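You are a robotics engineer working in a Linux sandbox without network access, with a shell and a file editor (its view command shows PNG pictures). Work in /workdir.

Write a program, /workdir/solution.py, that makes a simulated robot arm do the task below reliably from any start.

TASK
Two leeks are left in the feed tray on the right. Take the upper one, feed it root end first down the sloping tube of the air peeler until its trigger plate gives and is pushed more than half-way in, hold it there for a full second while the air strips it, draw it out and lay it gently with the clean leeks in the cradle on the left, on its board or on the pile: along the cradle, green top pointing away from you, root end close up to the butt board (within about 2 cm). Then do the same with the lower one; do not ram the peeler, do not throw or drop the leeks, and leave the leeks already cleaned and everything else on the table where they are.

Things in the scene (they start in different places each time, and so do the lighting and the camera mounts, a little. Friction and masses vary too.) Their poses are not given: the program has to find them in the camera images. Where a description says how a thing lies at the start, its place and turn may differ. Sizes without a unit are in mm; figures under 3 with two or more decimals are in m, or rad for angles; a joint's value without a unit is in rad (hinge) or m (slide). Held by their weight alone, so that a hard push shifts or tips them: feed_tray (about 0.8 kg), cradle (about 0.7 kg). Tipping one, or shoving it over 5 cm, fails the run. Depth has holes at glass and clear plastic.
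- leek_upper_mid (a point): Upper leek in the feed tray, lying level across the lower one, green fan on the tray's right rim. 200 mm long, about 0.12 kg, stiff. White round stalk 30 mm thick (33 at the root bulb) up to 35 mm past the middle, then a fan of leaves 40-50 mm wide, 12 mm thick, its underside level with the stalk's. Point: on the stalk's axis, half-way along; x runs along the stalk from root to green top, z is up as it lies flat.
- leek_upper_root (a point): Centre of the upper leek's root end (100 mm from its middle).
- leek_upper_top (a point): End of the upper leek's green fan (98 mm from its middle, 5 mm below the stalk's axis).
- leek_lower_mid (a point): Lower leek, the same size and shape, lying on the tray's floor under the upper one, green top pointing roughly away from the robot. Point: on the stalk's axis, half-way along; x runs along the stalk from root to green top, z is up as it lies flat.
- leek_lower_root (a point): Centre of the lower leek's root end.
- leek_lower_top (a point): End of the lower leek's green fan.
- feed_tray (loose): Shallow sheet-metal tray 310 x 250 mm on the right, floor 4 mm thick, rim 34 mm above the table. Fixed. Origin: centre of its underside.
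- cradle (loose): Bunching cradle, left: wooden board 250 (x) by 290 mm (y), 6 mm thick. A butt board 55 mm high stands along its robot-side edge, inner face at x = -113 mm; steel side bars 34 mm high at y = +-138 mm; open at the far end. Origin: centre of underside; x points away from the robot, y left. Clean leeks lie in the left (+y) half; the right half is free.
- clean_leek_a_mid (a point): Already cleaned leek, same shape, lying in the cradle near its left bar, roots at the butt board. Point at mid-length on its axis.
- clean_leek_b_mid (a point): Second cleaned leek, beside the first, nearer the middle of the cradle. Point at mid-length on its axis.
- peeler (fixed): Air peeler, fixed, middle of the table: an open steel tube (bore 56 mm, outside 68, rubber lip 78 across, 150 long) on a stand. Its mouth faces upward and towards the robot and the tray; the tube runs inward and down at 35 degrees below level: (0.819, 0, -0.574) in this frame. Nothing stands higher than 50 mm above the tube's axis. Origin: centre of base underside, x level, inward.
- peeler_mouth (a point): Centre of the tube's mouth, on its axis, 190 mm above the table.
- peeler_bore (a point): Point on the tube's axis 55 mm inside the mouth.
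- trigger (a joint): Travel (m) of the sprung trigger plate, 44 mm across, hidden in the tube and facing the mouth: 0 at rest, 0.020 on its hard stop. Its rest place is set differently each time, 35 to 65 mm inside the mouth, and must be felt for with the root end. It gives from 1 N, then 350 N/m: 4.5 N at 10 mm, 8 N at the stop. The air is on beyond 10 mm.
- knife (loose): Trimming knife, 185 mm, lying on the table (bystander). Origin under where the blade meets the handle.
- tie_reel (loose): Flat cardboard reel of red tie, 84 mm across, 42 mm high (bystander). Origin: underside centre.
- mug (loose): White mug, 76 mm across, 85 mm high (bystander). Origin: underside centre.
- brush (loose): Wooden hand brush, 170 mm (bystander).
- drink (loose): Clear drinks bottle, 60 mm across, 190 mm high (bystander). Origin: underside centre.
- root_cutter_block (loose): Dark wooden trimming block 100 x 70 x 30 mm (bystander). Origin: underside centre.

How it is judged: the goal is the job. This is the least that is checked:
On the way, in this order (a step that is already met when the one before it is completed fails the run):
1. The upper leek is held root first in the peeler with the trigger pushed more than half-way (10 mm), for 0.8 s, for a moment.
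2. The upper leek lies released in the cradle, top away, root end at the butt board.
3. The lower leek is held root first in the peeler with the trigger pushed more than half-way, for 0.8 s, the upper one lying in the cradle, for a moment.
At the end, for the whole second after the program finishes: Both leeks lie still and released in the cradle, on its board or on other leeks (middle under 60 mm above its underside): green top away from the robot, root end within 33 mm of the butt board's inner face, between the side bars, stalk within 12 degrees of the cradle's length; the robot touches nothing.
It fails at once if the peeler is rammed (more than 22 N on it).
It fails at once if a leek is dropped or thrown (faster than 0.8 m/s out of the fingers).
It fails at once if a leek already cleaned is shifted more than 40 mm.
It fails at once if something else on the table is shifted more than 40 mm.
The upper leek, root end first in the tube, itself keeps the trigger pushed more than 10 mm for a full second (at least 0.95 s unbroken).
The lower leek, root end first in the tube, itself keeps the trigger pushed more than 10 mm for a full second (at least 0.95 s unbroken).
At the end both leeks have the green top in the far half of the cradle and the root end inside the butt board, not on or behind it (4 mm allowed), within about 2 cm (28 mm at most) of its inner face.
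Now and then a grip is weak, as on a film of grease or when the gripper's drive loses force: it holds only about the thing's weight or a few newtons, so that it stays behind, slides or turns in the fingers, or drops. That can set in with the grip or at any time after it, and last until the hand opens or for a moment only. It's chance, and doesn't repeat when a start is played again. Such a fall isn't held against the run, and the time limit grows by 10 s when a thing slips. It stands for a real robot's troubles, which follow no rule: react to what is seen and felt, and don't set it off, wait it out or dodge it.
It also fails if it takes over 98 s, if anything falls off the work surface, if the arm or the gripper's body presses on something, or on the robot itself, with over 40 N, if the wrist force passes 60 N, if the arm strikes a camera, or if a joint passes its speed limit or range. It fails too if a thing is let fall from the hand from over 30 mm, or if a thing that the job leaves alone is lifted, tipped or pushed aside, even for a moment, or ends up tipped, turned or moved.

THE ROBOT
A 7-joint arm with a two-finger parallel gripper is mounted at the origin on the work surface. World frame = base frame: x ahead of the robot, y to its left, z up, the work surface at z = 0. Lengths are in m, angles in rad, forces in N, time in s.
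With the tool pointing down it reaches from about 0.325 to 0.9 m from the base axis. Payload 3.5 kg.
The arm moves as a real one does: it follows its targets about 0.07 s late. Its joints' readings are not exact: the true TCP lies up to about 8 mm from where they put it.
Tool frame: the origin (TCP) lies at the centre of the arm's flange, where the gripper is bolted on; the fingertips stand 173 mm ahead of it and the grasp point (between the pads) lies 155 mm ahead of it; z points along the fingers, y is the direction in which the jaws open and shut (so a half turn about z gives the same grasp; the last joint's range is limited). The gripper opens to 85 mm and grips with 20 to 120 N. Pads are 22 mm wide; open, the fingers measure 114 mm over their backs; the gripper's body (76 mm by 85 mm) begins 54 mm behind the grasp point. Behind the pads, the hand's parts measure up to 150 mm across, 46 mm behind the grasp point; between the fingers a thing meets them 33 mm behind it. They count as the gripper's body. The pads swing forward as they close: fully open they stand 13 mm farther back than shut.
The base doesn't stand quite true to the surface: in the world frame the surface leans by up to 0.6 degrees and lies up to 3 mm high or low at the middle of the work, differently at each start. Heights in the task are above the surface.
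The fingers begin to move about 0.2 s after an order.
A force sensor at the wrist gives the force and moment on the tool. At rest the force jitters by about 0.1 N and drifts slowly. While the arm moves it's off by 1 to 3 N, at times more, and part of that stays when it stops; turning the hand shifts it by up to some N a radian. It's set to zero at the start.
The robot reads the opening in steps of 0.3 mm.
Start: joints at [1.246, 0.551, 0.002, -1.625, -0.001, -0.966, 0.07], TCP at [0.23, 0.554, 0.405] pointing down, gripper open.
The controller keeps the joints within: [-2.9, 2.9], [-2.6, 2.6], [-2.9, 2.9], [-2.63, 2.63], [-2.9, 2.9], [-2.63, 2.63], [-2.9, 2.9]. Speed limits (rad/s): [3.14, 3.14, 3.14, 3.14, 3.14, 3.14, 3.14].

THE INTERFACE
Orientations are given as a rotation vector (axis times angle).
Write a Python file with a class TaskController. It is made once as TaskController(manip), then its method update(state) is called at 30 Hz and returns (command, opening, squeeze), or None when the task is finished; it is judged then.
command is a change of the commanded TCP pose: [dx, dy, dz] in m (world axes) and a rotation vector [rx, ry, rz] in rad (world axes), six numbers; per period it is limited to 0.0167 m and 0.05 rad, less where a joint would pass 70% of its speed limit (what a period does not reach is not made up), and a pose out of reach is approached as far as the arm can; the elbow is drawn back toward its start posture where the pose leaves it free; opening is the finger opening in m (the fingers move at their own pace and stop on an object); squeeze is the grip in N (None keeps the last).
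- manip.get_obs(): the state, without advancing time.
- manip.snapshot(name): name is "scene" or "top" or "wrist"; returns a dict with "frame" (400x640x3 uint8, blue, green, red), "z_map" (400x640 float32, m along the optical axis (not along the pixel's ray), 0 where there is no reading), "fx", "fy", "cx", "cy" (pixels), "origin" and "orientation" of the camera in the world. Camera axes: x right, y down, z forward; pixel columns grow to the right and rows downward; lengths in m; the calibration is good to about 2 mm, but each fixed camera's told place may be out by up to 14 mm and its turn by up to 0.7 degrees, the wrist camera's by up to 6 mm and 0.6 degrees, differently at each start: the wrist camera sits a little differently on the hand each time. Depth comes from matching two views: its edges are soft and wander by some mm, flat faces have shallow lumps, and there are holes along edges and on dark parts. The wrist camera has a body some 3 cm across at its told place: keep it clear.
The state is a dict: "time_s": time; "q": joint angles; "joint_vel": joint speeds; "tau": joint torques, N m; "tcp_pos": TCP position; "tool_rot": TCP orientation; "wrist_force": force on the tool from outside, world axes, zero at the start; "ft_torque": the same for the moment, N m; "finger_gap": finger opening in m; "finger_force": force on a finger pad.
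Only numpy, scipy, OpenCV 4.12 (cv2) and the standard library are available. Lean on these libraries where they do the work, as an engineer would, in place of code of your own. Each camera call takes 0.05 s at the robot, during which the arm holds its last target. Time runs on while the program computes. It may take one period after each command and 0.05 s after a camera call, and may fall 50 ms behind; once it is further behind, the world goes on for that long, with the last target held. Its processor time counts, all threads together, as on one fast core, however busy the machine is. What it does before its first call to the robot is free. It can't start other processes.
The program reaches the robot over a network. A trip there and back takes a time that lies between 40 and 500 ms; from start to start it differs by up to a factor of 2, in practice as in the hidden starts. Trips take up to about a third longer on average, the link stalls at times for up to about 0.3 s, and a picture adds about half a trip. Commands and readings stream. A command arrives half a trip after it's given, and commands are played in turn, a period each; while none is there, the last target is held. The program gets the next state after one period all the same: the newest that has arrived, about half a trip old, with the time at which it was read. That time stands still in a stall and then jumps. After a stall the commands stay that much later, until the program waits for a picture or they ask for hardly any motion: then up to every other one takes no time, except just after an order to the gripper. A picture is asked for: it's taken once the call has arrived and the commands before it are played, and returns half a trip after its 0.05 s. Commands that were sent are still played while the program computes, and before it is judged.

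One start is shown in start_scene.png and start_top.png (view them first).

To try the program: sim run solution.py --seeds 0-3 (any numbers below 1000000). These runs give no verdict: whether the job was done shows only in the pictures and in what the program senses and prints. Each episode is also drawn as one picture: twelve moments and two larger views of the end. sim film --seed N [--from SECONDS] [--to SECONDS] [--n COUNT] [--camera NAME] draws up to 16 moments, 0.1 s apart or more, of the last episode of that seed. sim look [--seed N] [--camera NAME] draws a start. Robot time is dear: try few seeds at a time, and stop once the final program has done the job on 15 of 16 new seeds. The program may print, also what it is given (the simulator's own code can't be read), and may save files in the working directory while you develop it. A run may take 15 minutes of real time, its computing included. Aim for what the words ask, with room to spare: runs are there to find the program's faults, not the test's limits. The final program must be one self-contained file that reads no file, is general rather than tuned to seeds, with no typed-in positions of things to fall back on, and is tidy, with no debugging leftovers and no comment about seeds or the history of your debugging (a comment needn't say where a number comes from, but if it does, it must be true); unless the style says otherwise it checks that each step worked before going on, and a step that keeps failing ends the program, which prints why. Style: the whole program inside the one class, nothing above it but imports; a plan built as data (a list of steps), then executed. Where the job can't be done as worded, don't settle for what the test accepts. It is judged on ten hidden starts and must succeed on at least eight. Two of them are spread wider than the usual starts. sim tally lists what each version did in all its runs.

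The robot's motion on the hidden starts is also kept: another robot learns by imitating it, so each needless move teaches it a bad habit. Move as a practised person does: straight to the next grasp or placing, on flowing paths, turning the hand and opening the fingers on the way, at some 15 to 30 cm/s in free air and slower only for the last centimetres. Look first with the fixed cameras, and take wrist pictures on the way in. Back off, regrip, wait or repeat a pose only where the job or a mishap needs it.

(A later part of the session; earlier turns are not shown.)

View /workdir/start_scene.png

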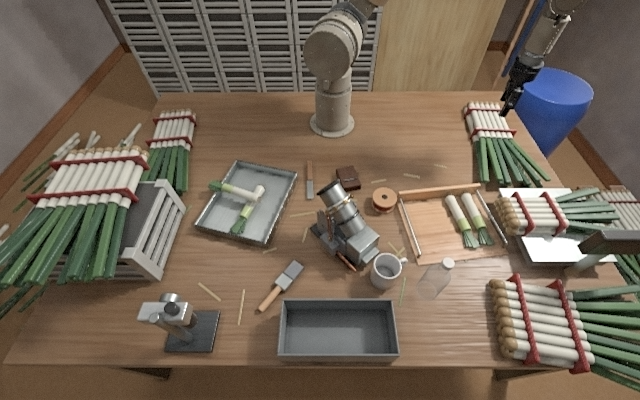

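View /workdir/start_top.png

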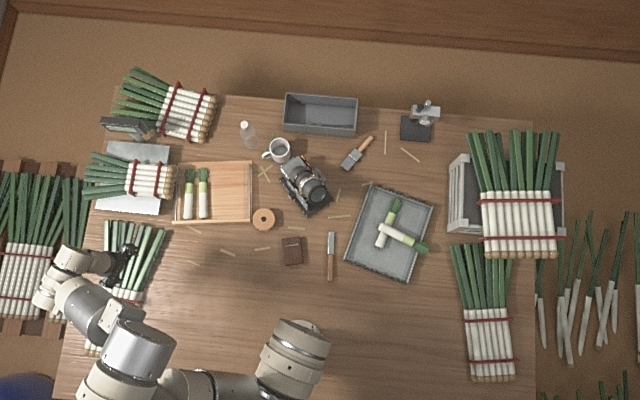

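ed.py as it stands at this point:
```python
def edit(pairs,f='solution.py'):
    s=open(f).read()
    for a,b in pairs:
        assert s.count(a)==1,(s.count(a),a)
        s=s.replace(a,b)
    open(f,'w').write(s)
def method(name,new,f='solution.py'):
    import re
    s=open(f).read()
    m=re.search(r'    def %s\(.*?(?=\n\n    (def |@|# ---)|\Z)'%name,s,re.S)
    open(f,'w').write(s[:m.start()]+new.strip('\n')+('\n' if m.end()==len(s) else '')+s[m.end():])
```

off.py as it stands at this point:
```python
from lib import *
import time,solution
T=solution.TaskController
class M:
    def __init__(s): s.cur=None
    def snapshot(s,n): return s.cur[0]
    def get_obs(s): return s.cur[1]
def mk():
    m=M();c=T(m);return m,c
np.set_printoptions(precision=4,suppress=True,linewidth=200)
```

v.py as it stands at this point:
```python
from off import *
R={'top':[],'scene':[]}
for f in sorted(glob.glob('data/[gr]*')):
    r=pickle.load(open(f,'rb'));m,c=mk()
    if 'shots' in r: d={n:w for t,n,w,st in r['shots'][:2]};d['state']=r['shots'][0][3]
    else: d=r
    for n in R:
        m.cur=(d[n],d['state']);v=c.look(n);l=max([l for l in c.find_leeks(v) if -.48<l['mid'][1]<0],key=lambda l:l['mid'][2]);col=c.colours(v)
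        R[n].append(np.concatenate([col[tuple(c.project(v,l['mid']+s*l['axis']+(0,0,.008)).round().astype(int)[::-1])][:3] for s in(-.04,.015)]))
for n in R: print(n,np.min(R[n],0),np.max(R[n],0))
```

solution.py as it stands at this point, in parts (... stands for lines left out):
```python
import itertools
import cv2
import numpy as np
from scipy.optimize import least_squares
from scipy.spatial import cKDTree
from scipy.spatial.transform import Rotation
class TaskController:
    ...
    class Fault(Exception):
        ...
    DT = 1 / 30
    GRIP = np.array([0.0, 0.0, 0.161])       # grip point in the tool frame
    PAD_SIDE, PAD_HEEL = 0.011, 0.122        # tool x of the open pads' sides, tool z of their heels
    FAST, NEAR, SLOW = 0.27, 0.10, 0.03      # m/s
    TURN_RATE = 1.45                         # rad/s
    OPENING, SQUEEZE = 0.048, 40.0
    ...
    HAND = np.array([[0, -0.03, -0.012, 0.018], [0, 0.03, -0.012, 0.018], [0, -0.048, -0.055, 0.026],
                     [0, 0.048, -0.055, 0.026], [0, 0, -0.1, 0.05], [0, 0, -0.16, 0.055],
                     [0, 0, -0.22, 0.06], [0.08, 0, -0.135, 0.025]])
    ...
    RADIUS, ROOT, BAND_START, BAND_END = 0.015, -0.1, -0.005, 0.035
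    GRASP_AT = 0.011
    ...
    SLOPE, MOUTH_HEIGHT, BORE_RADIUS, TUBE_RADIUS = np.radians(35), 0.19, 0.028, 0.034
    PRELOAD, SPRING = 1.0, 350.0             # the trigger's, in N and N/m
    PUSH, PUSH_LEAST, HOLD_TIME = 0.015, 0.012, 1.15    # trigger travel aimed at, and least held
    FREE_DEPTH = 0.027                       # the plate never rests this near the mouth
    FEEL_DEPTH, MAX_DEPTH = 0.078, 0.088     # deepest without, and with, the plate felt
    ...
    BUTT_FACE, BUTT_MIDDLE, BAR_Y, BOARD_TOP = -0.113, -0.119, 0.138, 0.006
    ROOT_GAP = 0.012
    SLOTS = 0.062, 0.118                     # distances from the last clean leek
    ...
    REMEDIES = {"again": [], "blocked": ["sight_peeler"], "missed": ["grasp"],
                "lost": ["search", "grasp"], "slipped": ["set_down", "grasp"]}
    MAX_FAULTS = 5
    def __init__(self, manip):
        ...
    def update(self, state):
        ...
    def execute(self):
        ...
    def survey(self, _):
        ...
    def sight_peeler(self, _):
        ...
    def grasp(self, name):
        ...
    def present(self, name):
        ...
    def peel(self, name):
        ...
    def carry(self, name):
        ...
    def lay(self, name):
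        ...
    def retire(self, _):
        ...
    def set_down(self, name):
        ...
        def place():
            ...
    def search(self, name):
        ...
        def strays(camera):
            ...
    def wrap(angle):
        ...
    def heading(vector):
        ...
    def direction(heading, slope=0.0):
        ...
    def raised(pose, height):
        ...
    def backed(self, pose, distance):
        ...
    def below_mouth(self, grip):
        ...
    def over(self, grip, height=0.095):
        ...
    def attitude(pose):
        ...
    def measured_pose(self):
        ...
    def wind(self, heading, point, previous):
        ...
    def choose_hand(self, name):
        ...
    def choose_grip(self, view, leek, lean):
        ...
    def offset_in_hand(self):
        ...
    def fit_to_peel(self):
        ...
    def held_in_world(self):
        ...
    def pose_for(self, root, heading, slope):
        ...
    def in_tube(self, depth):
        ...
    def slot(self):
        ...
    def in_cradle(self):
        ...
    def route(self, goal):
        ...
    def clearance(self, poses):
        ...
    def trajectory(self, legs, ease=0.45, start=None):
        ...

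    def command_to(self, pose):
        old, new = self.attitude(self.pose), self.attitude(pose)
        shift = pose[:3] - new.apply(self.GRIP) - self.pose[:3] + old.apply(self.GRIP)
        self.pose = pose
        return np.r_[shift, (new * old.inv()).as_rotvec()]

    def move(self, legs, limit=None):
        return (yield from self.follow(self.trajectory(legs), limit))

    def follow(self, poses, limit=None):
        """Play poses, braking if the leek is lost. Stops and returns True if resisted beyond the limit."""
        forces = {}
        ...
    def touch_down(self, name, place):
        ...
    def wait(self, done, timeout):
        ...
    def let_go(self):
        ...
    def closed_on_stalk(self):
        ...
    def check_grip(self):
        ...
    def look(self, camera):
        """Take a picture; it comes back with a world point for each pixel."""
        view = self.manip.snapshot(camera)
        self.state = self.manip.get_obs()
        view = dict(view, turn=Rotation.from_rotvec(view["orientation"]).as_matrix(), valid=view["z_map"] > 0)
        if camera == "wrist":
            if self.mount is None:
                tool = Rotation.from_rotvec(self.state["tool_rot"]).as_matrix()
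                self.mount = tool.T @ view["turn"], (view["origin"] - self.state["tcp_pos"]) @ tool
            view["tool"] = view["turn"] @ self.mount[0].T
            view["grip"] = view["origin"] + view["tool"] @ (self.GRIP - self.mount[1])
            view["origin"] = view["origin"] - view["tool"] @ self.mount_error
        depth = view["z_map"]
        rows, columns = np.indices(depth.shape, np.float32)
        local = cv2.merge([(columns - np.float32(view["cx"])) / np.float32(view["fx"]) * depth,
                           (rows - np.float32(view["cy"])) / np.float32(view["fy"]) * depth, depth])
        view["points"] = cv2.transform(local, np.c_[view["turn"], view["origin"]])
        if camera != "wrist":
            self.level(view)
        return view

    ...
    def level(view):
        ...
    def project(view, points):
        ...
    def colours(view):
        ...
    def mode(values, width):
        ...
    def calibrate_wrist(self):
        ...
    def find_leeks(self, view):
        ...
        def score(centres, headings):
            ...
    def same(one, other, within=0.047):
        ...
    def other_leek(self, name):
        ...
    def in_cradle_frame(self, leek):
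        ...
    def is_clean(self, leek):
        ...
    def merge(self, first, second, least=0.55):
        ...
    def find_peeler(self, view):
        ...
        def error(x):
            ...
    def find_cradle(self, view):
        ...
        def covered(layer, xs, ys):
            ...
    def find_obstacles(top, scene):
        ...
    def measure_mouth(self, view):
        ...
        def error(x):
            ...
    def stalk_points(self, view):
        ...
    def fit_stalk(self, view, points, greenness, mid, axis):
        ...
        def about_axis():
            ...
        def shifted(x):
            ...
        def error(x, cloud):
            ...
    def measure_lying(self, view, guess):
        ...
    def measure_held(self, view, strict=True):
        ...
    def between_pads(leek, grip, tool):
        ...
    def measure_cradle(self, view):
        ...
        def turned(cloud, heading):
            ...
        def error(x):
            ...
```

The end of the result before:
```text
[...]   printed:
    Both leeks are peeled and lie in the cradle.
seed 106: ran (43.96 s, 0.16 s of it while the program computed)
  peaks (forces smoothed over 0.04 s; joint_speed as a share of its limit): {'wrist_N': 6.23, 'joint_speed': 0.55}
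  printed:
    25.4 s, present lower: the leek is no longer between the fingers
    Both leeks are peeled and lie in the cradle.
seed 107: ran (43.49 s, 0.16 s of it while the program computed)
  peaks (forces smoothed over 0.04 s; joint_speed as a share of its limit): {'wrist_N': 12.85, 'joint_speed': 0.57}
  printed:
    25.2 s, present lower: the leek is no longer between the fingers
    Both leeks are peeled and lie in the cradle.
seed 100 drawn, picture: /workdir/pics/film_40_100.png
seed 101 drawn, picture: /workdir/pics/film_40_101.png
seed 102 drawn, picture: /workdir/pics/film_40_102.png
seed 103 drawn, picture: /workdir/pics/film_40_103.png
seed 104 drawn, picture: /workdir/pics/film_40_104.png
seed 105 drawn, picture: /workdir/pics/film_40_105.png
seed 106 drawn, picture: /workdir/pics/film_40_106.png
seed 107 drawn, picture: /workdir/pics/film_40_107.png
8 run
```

```bash
cd /workdir; python3 - <<'E'
from ed import *
edit([('''        self.state = self.manip.get_obs()
''','''        self.state = self.manip.get_obs()
        if self.pose is not None:
            self.make_up_shortfall()
'''),
('''    def move(self, legs, limit=None):''','''    def make_up_shortfall(self):
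        """At a stop, go by the readings if the arm has not got to where it was sent."""
        shortfall = self.pose - self.measured_pose()
        if np.linalg.norm(shortfall[:3]) > 0.007 or np.linalg.norm(shortfall[3:]) > 0.035:
            self.pose = self.pose - shortfall

    def move(self, legs, limit=None):''')])
import re
s=open('solution.py').read();s=re.sub(r'\bseeds\b','spots',s);open('solution.py','w').write(s)
E
cat > v.py <<'E'
from off import *
E_=[]
for f in sorted(glob.glob('data/r*')):
    r=pickle.load(open(f,'rb'));m,c=mk();L=r['log']
    for tag,n,w,st in r['shots'][4:]:
        if n!='wrist' or not tag.split()[0] in('grasp','present','carry'): continue
        c.pose=[p for s,p,t in L if s['time_s']<st['time_s']-.005][-1];c.state=st;d=c.pose-c.measured_pose();E_.append((np.linalg.norm(d[:3]),np.linalg.norm(d[3:])))
print(len(E_),np.percentile(E_,[50,95,99,100],axis=0))
E
python3 v.py
```

```text
152 [[0.0016 0.0024]
 [0.0029 0.0064]
 [0.0038 0.0076]
 [0.0054 0.0096]]
```

```bash
cd /workdir; sim run solution.py --seeds 200-207 | grep -v drawn; sim run solution.py --seeds 208-215 | grep -v drawn; sim tally | tail -4
```

```text
seed 200: ran (41.8 s, 0.19 s of it while the program computed)
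  peaks (forces smoothed over 0.04 s; joint_speed as a share of its limit): {'wrist_N': 8.63, 'joint_speed': 0.55}
  printed:
    Both leeks are peeled and lie in the cradle.
seed 201: ran (41.0 s, 0.19 s of it while the program computed)
  peaks (forces smoothed over 0.04 s; joint_speed as a share of its limit): {'wrist_N': 5.72, 'joint_speed': 0.53}
  printed:
    Both leeks are peeled and lie in the cradle.
seed 202: ran (37.82 s, 0.2 s of it while the program computed)
  peaks (forces smoothed over 0.04 s; joint_speed as a share of its limit): {'wrist_N': 7.31, 'joint_speed': 0.57}
  printed:
    Both leeks are peeled and lie in the cradle.
seed 203: ran (44.07 s, 0.29 s of it while the program computed)
  peaks (forces smoothed over 0.04 s; joint_speed as a share of its limit): {'wrist_N': 6.4, 'joint_speed': 0.57}
  printed:
    8.2 s, present upper: the leek is no longer between the fingers
    Both leeks are peeled and lie in the cradle.
seed 204: ran (40.26 s, 0.14 s of it while the program computed)
  peaks (forces smoothed over 0.04 s; joint_speed as a share of its limit): {'wrist_N': 6.02, 'joint_speed': 0.58}
  printed:
    Both leeks are peeled and lie in the cradle.
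seed 205: ran (39.53 s, 0.19 s of it while the program computed)
  peaks (forces smoothed over 0.04 s; joint_speed as a share of its limit): {'wrist_N': 5.68, 'joint_speed': 0.53}
  printed:
    Both leeks are peeled and lie in the cradle.
seed 206: ran (41.28 s, 0.16 s of it while the program computed)
  peaks (forces smoothed over 0.04 s; joint_speed as a share of its limit): {'wrist_N': 6.3, 'joint_speed': 0.56}
  printed:
    Both leeks are peeled and lie in the cradle.
seed 207: ran (37.83 s, 0.16 s of it while the program computed)
  peaks (forces smoothed over 0.04 s; joint_speed as a share of its limit): {'wrist_N': 11.69, 'joint_speed': 0.57}
  printed:
    Both leeks are peeled and lie in the cradle.
8 run
seed 208: ran (45.38 s, 0.19 s of it while the program computed)
  peaks (forces smoothed over 0.04 s; joint_speed as a share of its limit): {'wrist_N': 5.62, 'joint_speed': 0.55}
  printed:
    26.0 s, present lower: the leek is no longer between the fingers
    Both leeks are peeled and lie in the cradle.
seed 209: ran (39.75 s, 0.19 s of it while the program computed)
  peaks (forces smoothed over 0.04 s; joint_speed as a share of its limit): {'wrist_N': 12.6, 'joint_speed': 0.59}
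  printed:
    Both leeks are peeled and lie in the cradle.
seed 210: ran (40.66 s, 0.19 s of it while the program computed)
  peaks (forces smoothed over 0.04 s; joint_speed as a share of its limit): {'wrist_N': 12.36, 'joint_speed': 0.57}
  printed:
    Both leeks are peeled and lie in the cradle.
seed 211: ran (41.72 s, 0.19 s of it while the program computed)
  peaks (forces smoothed over 0.04 s; joint_speed as a share of its limit): {'wrist_N': 7.14, 'joint_speed': 0.56}
  printed:
    Both leeks are peeled and lie in the cradle.
seed 212: ran (45.73 s, 0.19 s of it while the program computed)
  peaks (forces smoothed over 0.04 s; joint_speed as a share of its limit): {'wrist_N': 5.49, 'joint_speed': 0.57}
  printed:
    26.4 s, present lower: the leek is no longer between the fingers
    Both leeks are peeled and lie in the cradle.
seed 213: ran (38.17 s, 0.18 s of it while the program computed)
  peaks (forces smoothed over 0.04 s; joint_speed as a share of its limit): {'wrist_N': 5.91, 'joint_speed': 0.56}
  printed:
    Both leeks are peeled and lie in the cradle.
seed 214: ran (38.1 s, 0.2 s of it while the program computed)
  peaks (forces smoothed over 0.04 s; joint_speed as a share of its limit): {'wrist_N': 6.07, 'joint_speed': 0.64}
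  printed:
    Both leeks are peeled and lie in the cradle.
seed 215: ran (40.99 s, 0.19 s of it while the program computed)
  peaks (forces smoothed over 0.04 s; joint_speed as a share of its limit): {'wrist_N': 5.88, 'joint_speed': 0.58}
  printed:
    Both leeks are peeled and lie in the cradle.
8 run
version 9, dev.py: 2 runs, on seeds 23-24; peak wrist force 32 N, highest fall 64 mm, largest shift of a thing to be left alone 8 mm
version 10, dev.py: 2 runs, on seeds 24-25; peak wrist force 16 N, highest fall 76 mm, largest shift of a thing to be left alone 28 mm
version 11, solution.py: 8 runs, on seeds 100-107; peak wrist force 13 N, highest fall 0 mm, largest shift of a thing to be left alone 0 mm
version 12, solution.py as it stands: 16 runs, on seeds 200-215; peak wrist force 13 N, highest fall 22 mm, largest shift of a thing to be left alone 0 mm
```

```bash
cd /workdir; python3 - <<'E'
import cv2,glob,numpy as np
ims=[]
for s in range(200,216):
    im=cv2.imread(sorted(glob.glob('pics/film_*_%d.png'%s))[-1]);a=cv2.resize(np.hstack([im[675:,:600],cv2.resize(im[450:675,900:][50:150,140:273],(600,450),interpolation=cv2.INTER_CUBIC)]),None,fx=.4,fy=.4,interpolation=cv2.INTER_AREA) if 0 else cv2.resize(im[675:,:600],None,fx=.75,fy=.75,interpolation=cv2.INTER_AREA)
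    cv2.putText(a,str(s),(380,25),0,.8,(0,255,255),2);ims.append(a)
cv2.imwrite('a.png',np.vstack([np.hstack(ims[i:i+4]) for i in range(0,16,4)]))
E
sim film --seed 203 --from 7.2 --to 8.7 --n 16 --camera wrist; sim film --seed 208 --from 25 --to 26.5 --n 16 --camera wrist; sim film --seed 212 --from 25.3 --to 26.8 --n 16 --camera wrist; sim tally | sed -n 5,9p
python3 - <<'E'
import cv2,glob,numpy as np
ims=[cv2.imread(sorted(glob.glob('/workdir/pics/part_*_%d.png'%s))[-1]) for s in(203,208,212)]
im=np.vstack(ims);cv2.imwrite('/workdir/s1.png',cv2.resize(im,None,fx=1900/im.shape[0],fy=1900/im.shape[0],interpolation=cv2.INTER_AREA))
E
```

View /workdir/a.png

View /workdir/s1.png

```text
picture: /workdir/pics/part_5_203.png
picture: /workdir/pics/part_6_208.png
picture: /workdir/pics/part_7_212.png
version 5, dev.py: 8 runs, on seeds 10-17; peak wrist force 7 N, highest fall 2 mm, largest shift of a thing to be left alone 0 mm
version 6, dev.py: 2 runs, on seeds 20-21; peak wrist force 61 N, highest fall 132 mm, largest shift of a thing to be left alone 20 mm
version 7, dev.py: 2 runs, on seeds 20-21; peak wrist force 60 N, highest fall 148 mm, largest shift of a thing to be left alone 117 mm
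version 8, dev.py: 2 runs, on seeds 22-23; peak wrist force 7 N, highest fall 35 mm, largest shift of a thing to be left alone 32 mm
version 9, dev.py: 2 runs, on seeds 23-24; peak wrist force 32 N, highest fall 64 mm, largest shift of a thing to be left alone 8 mm
```

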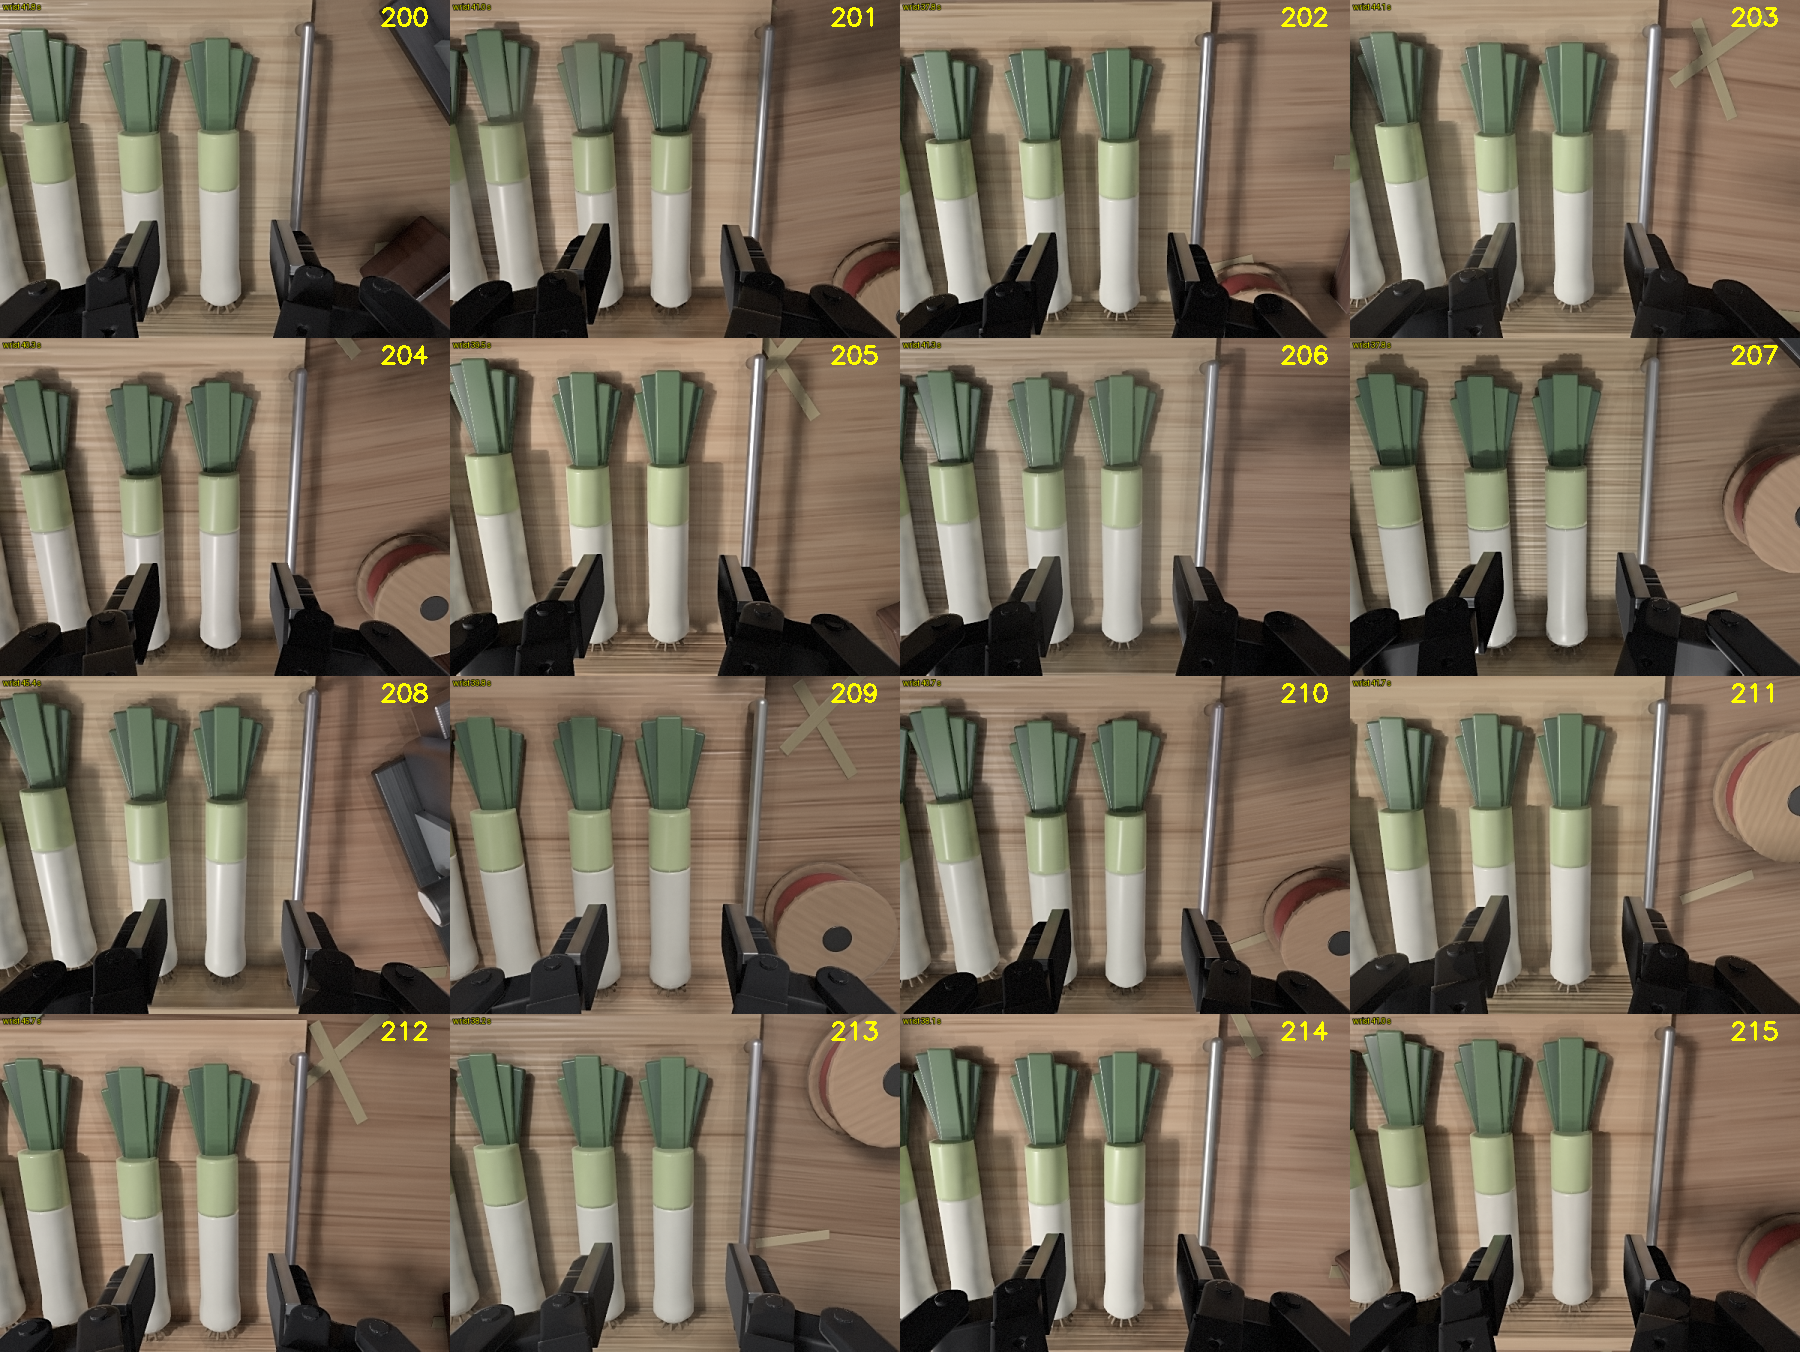

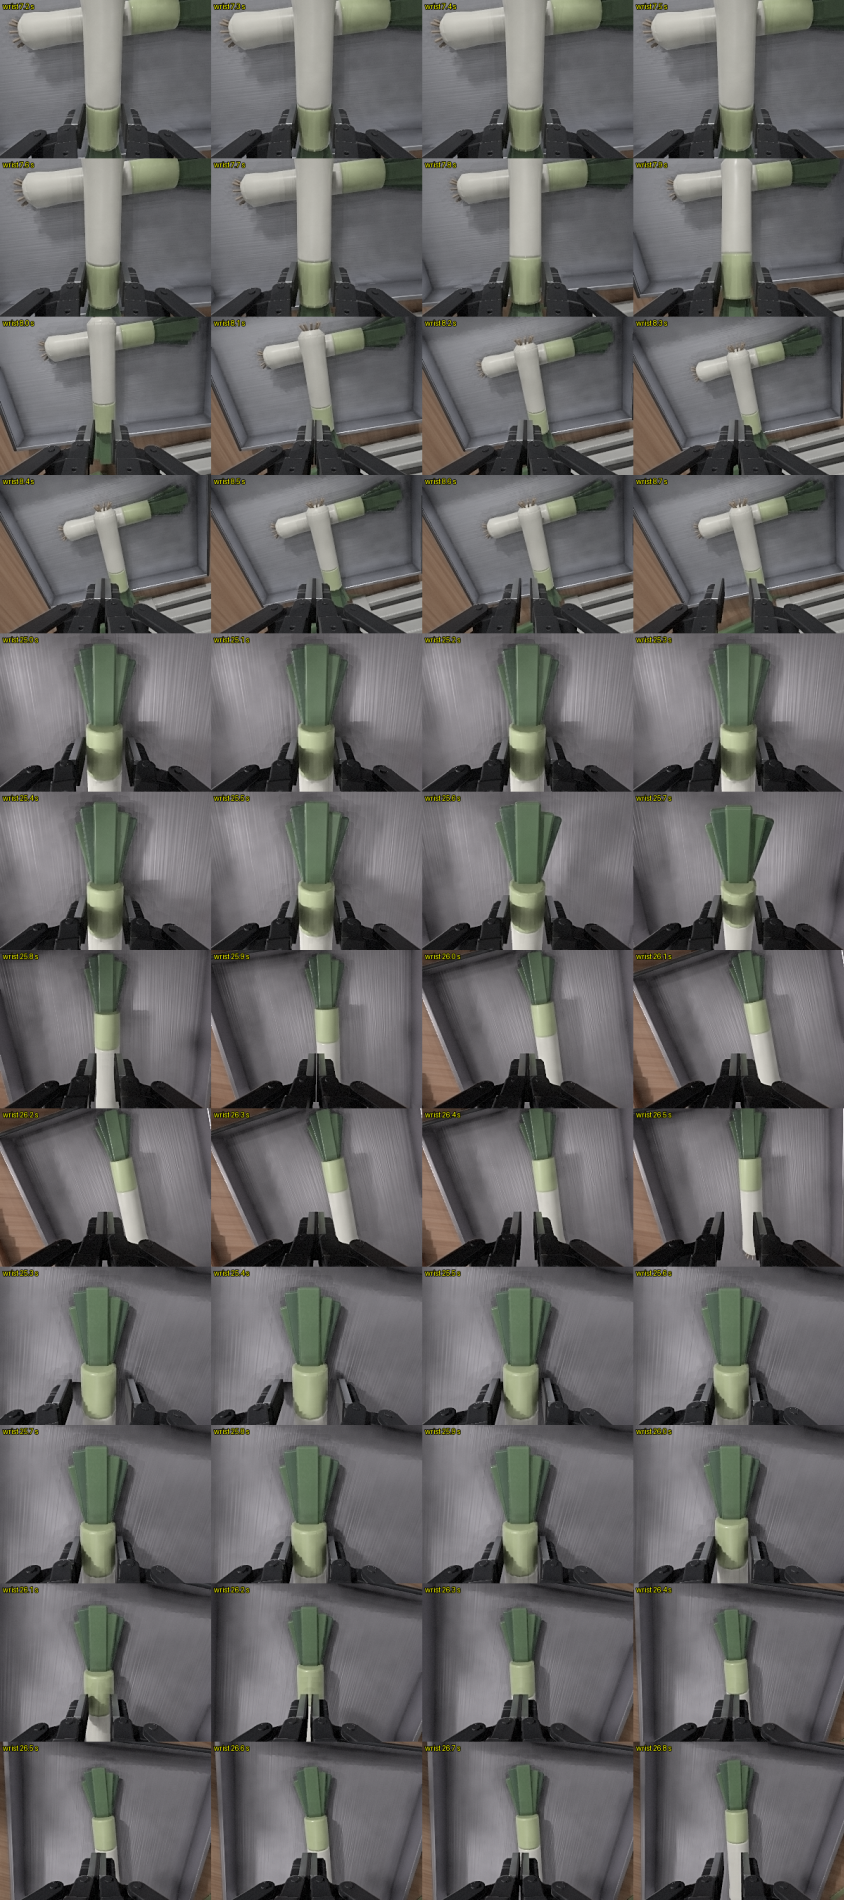

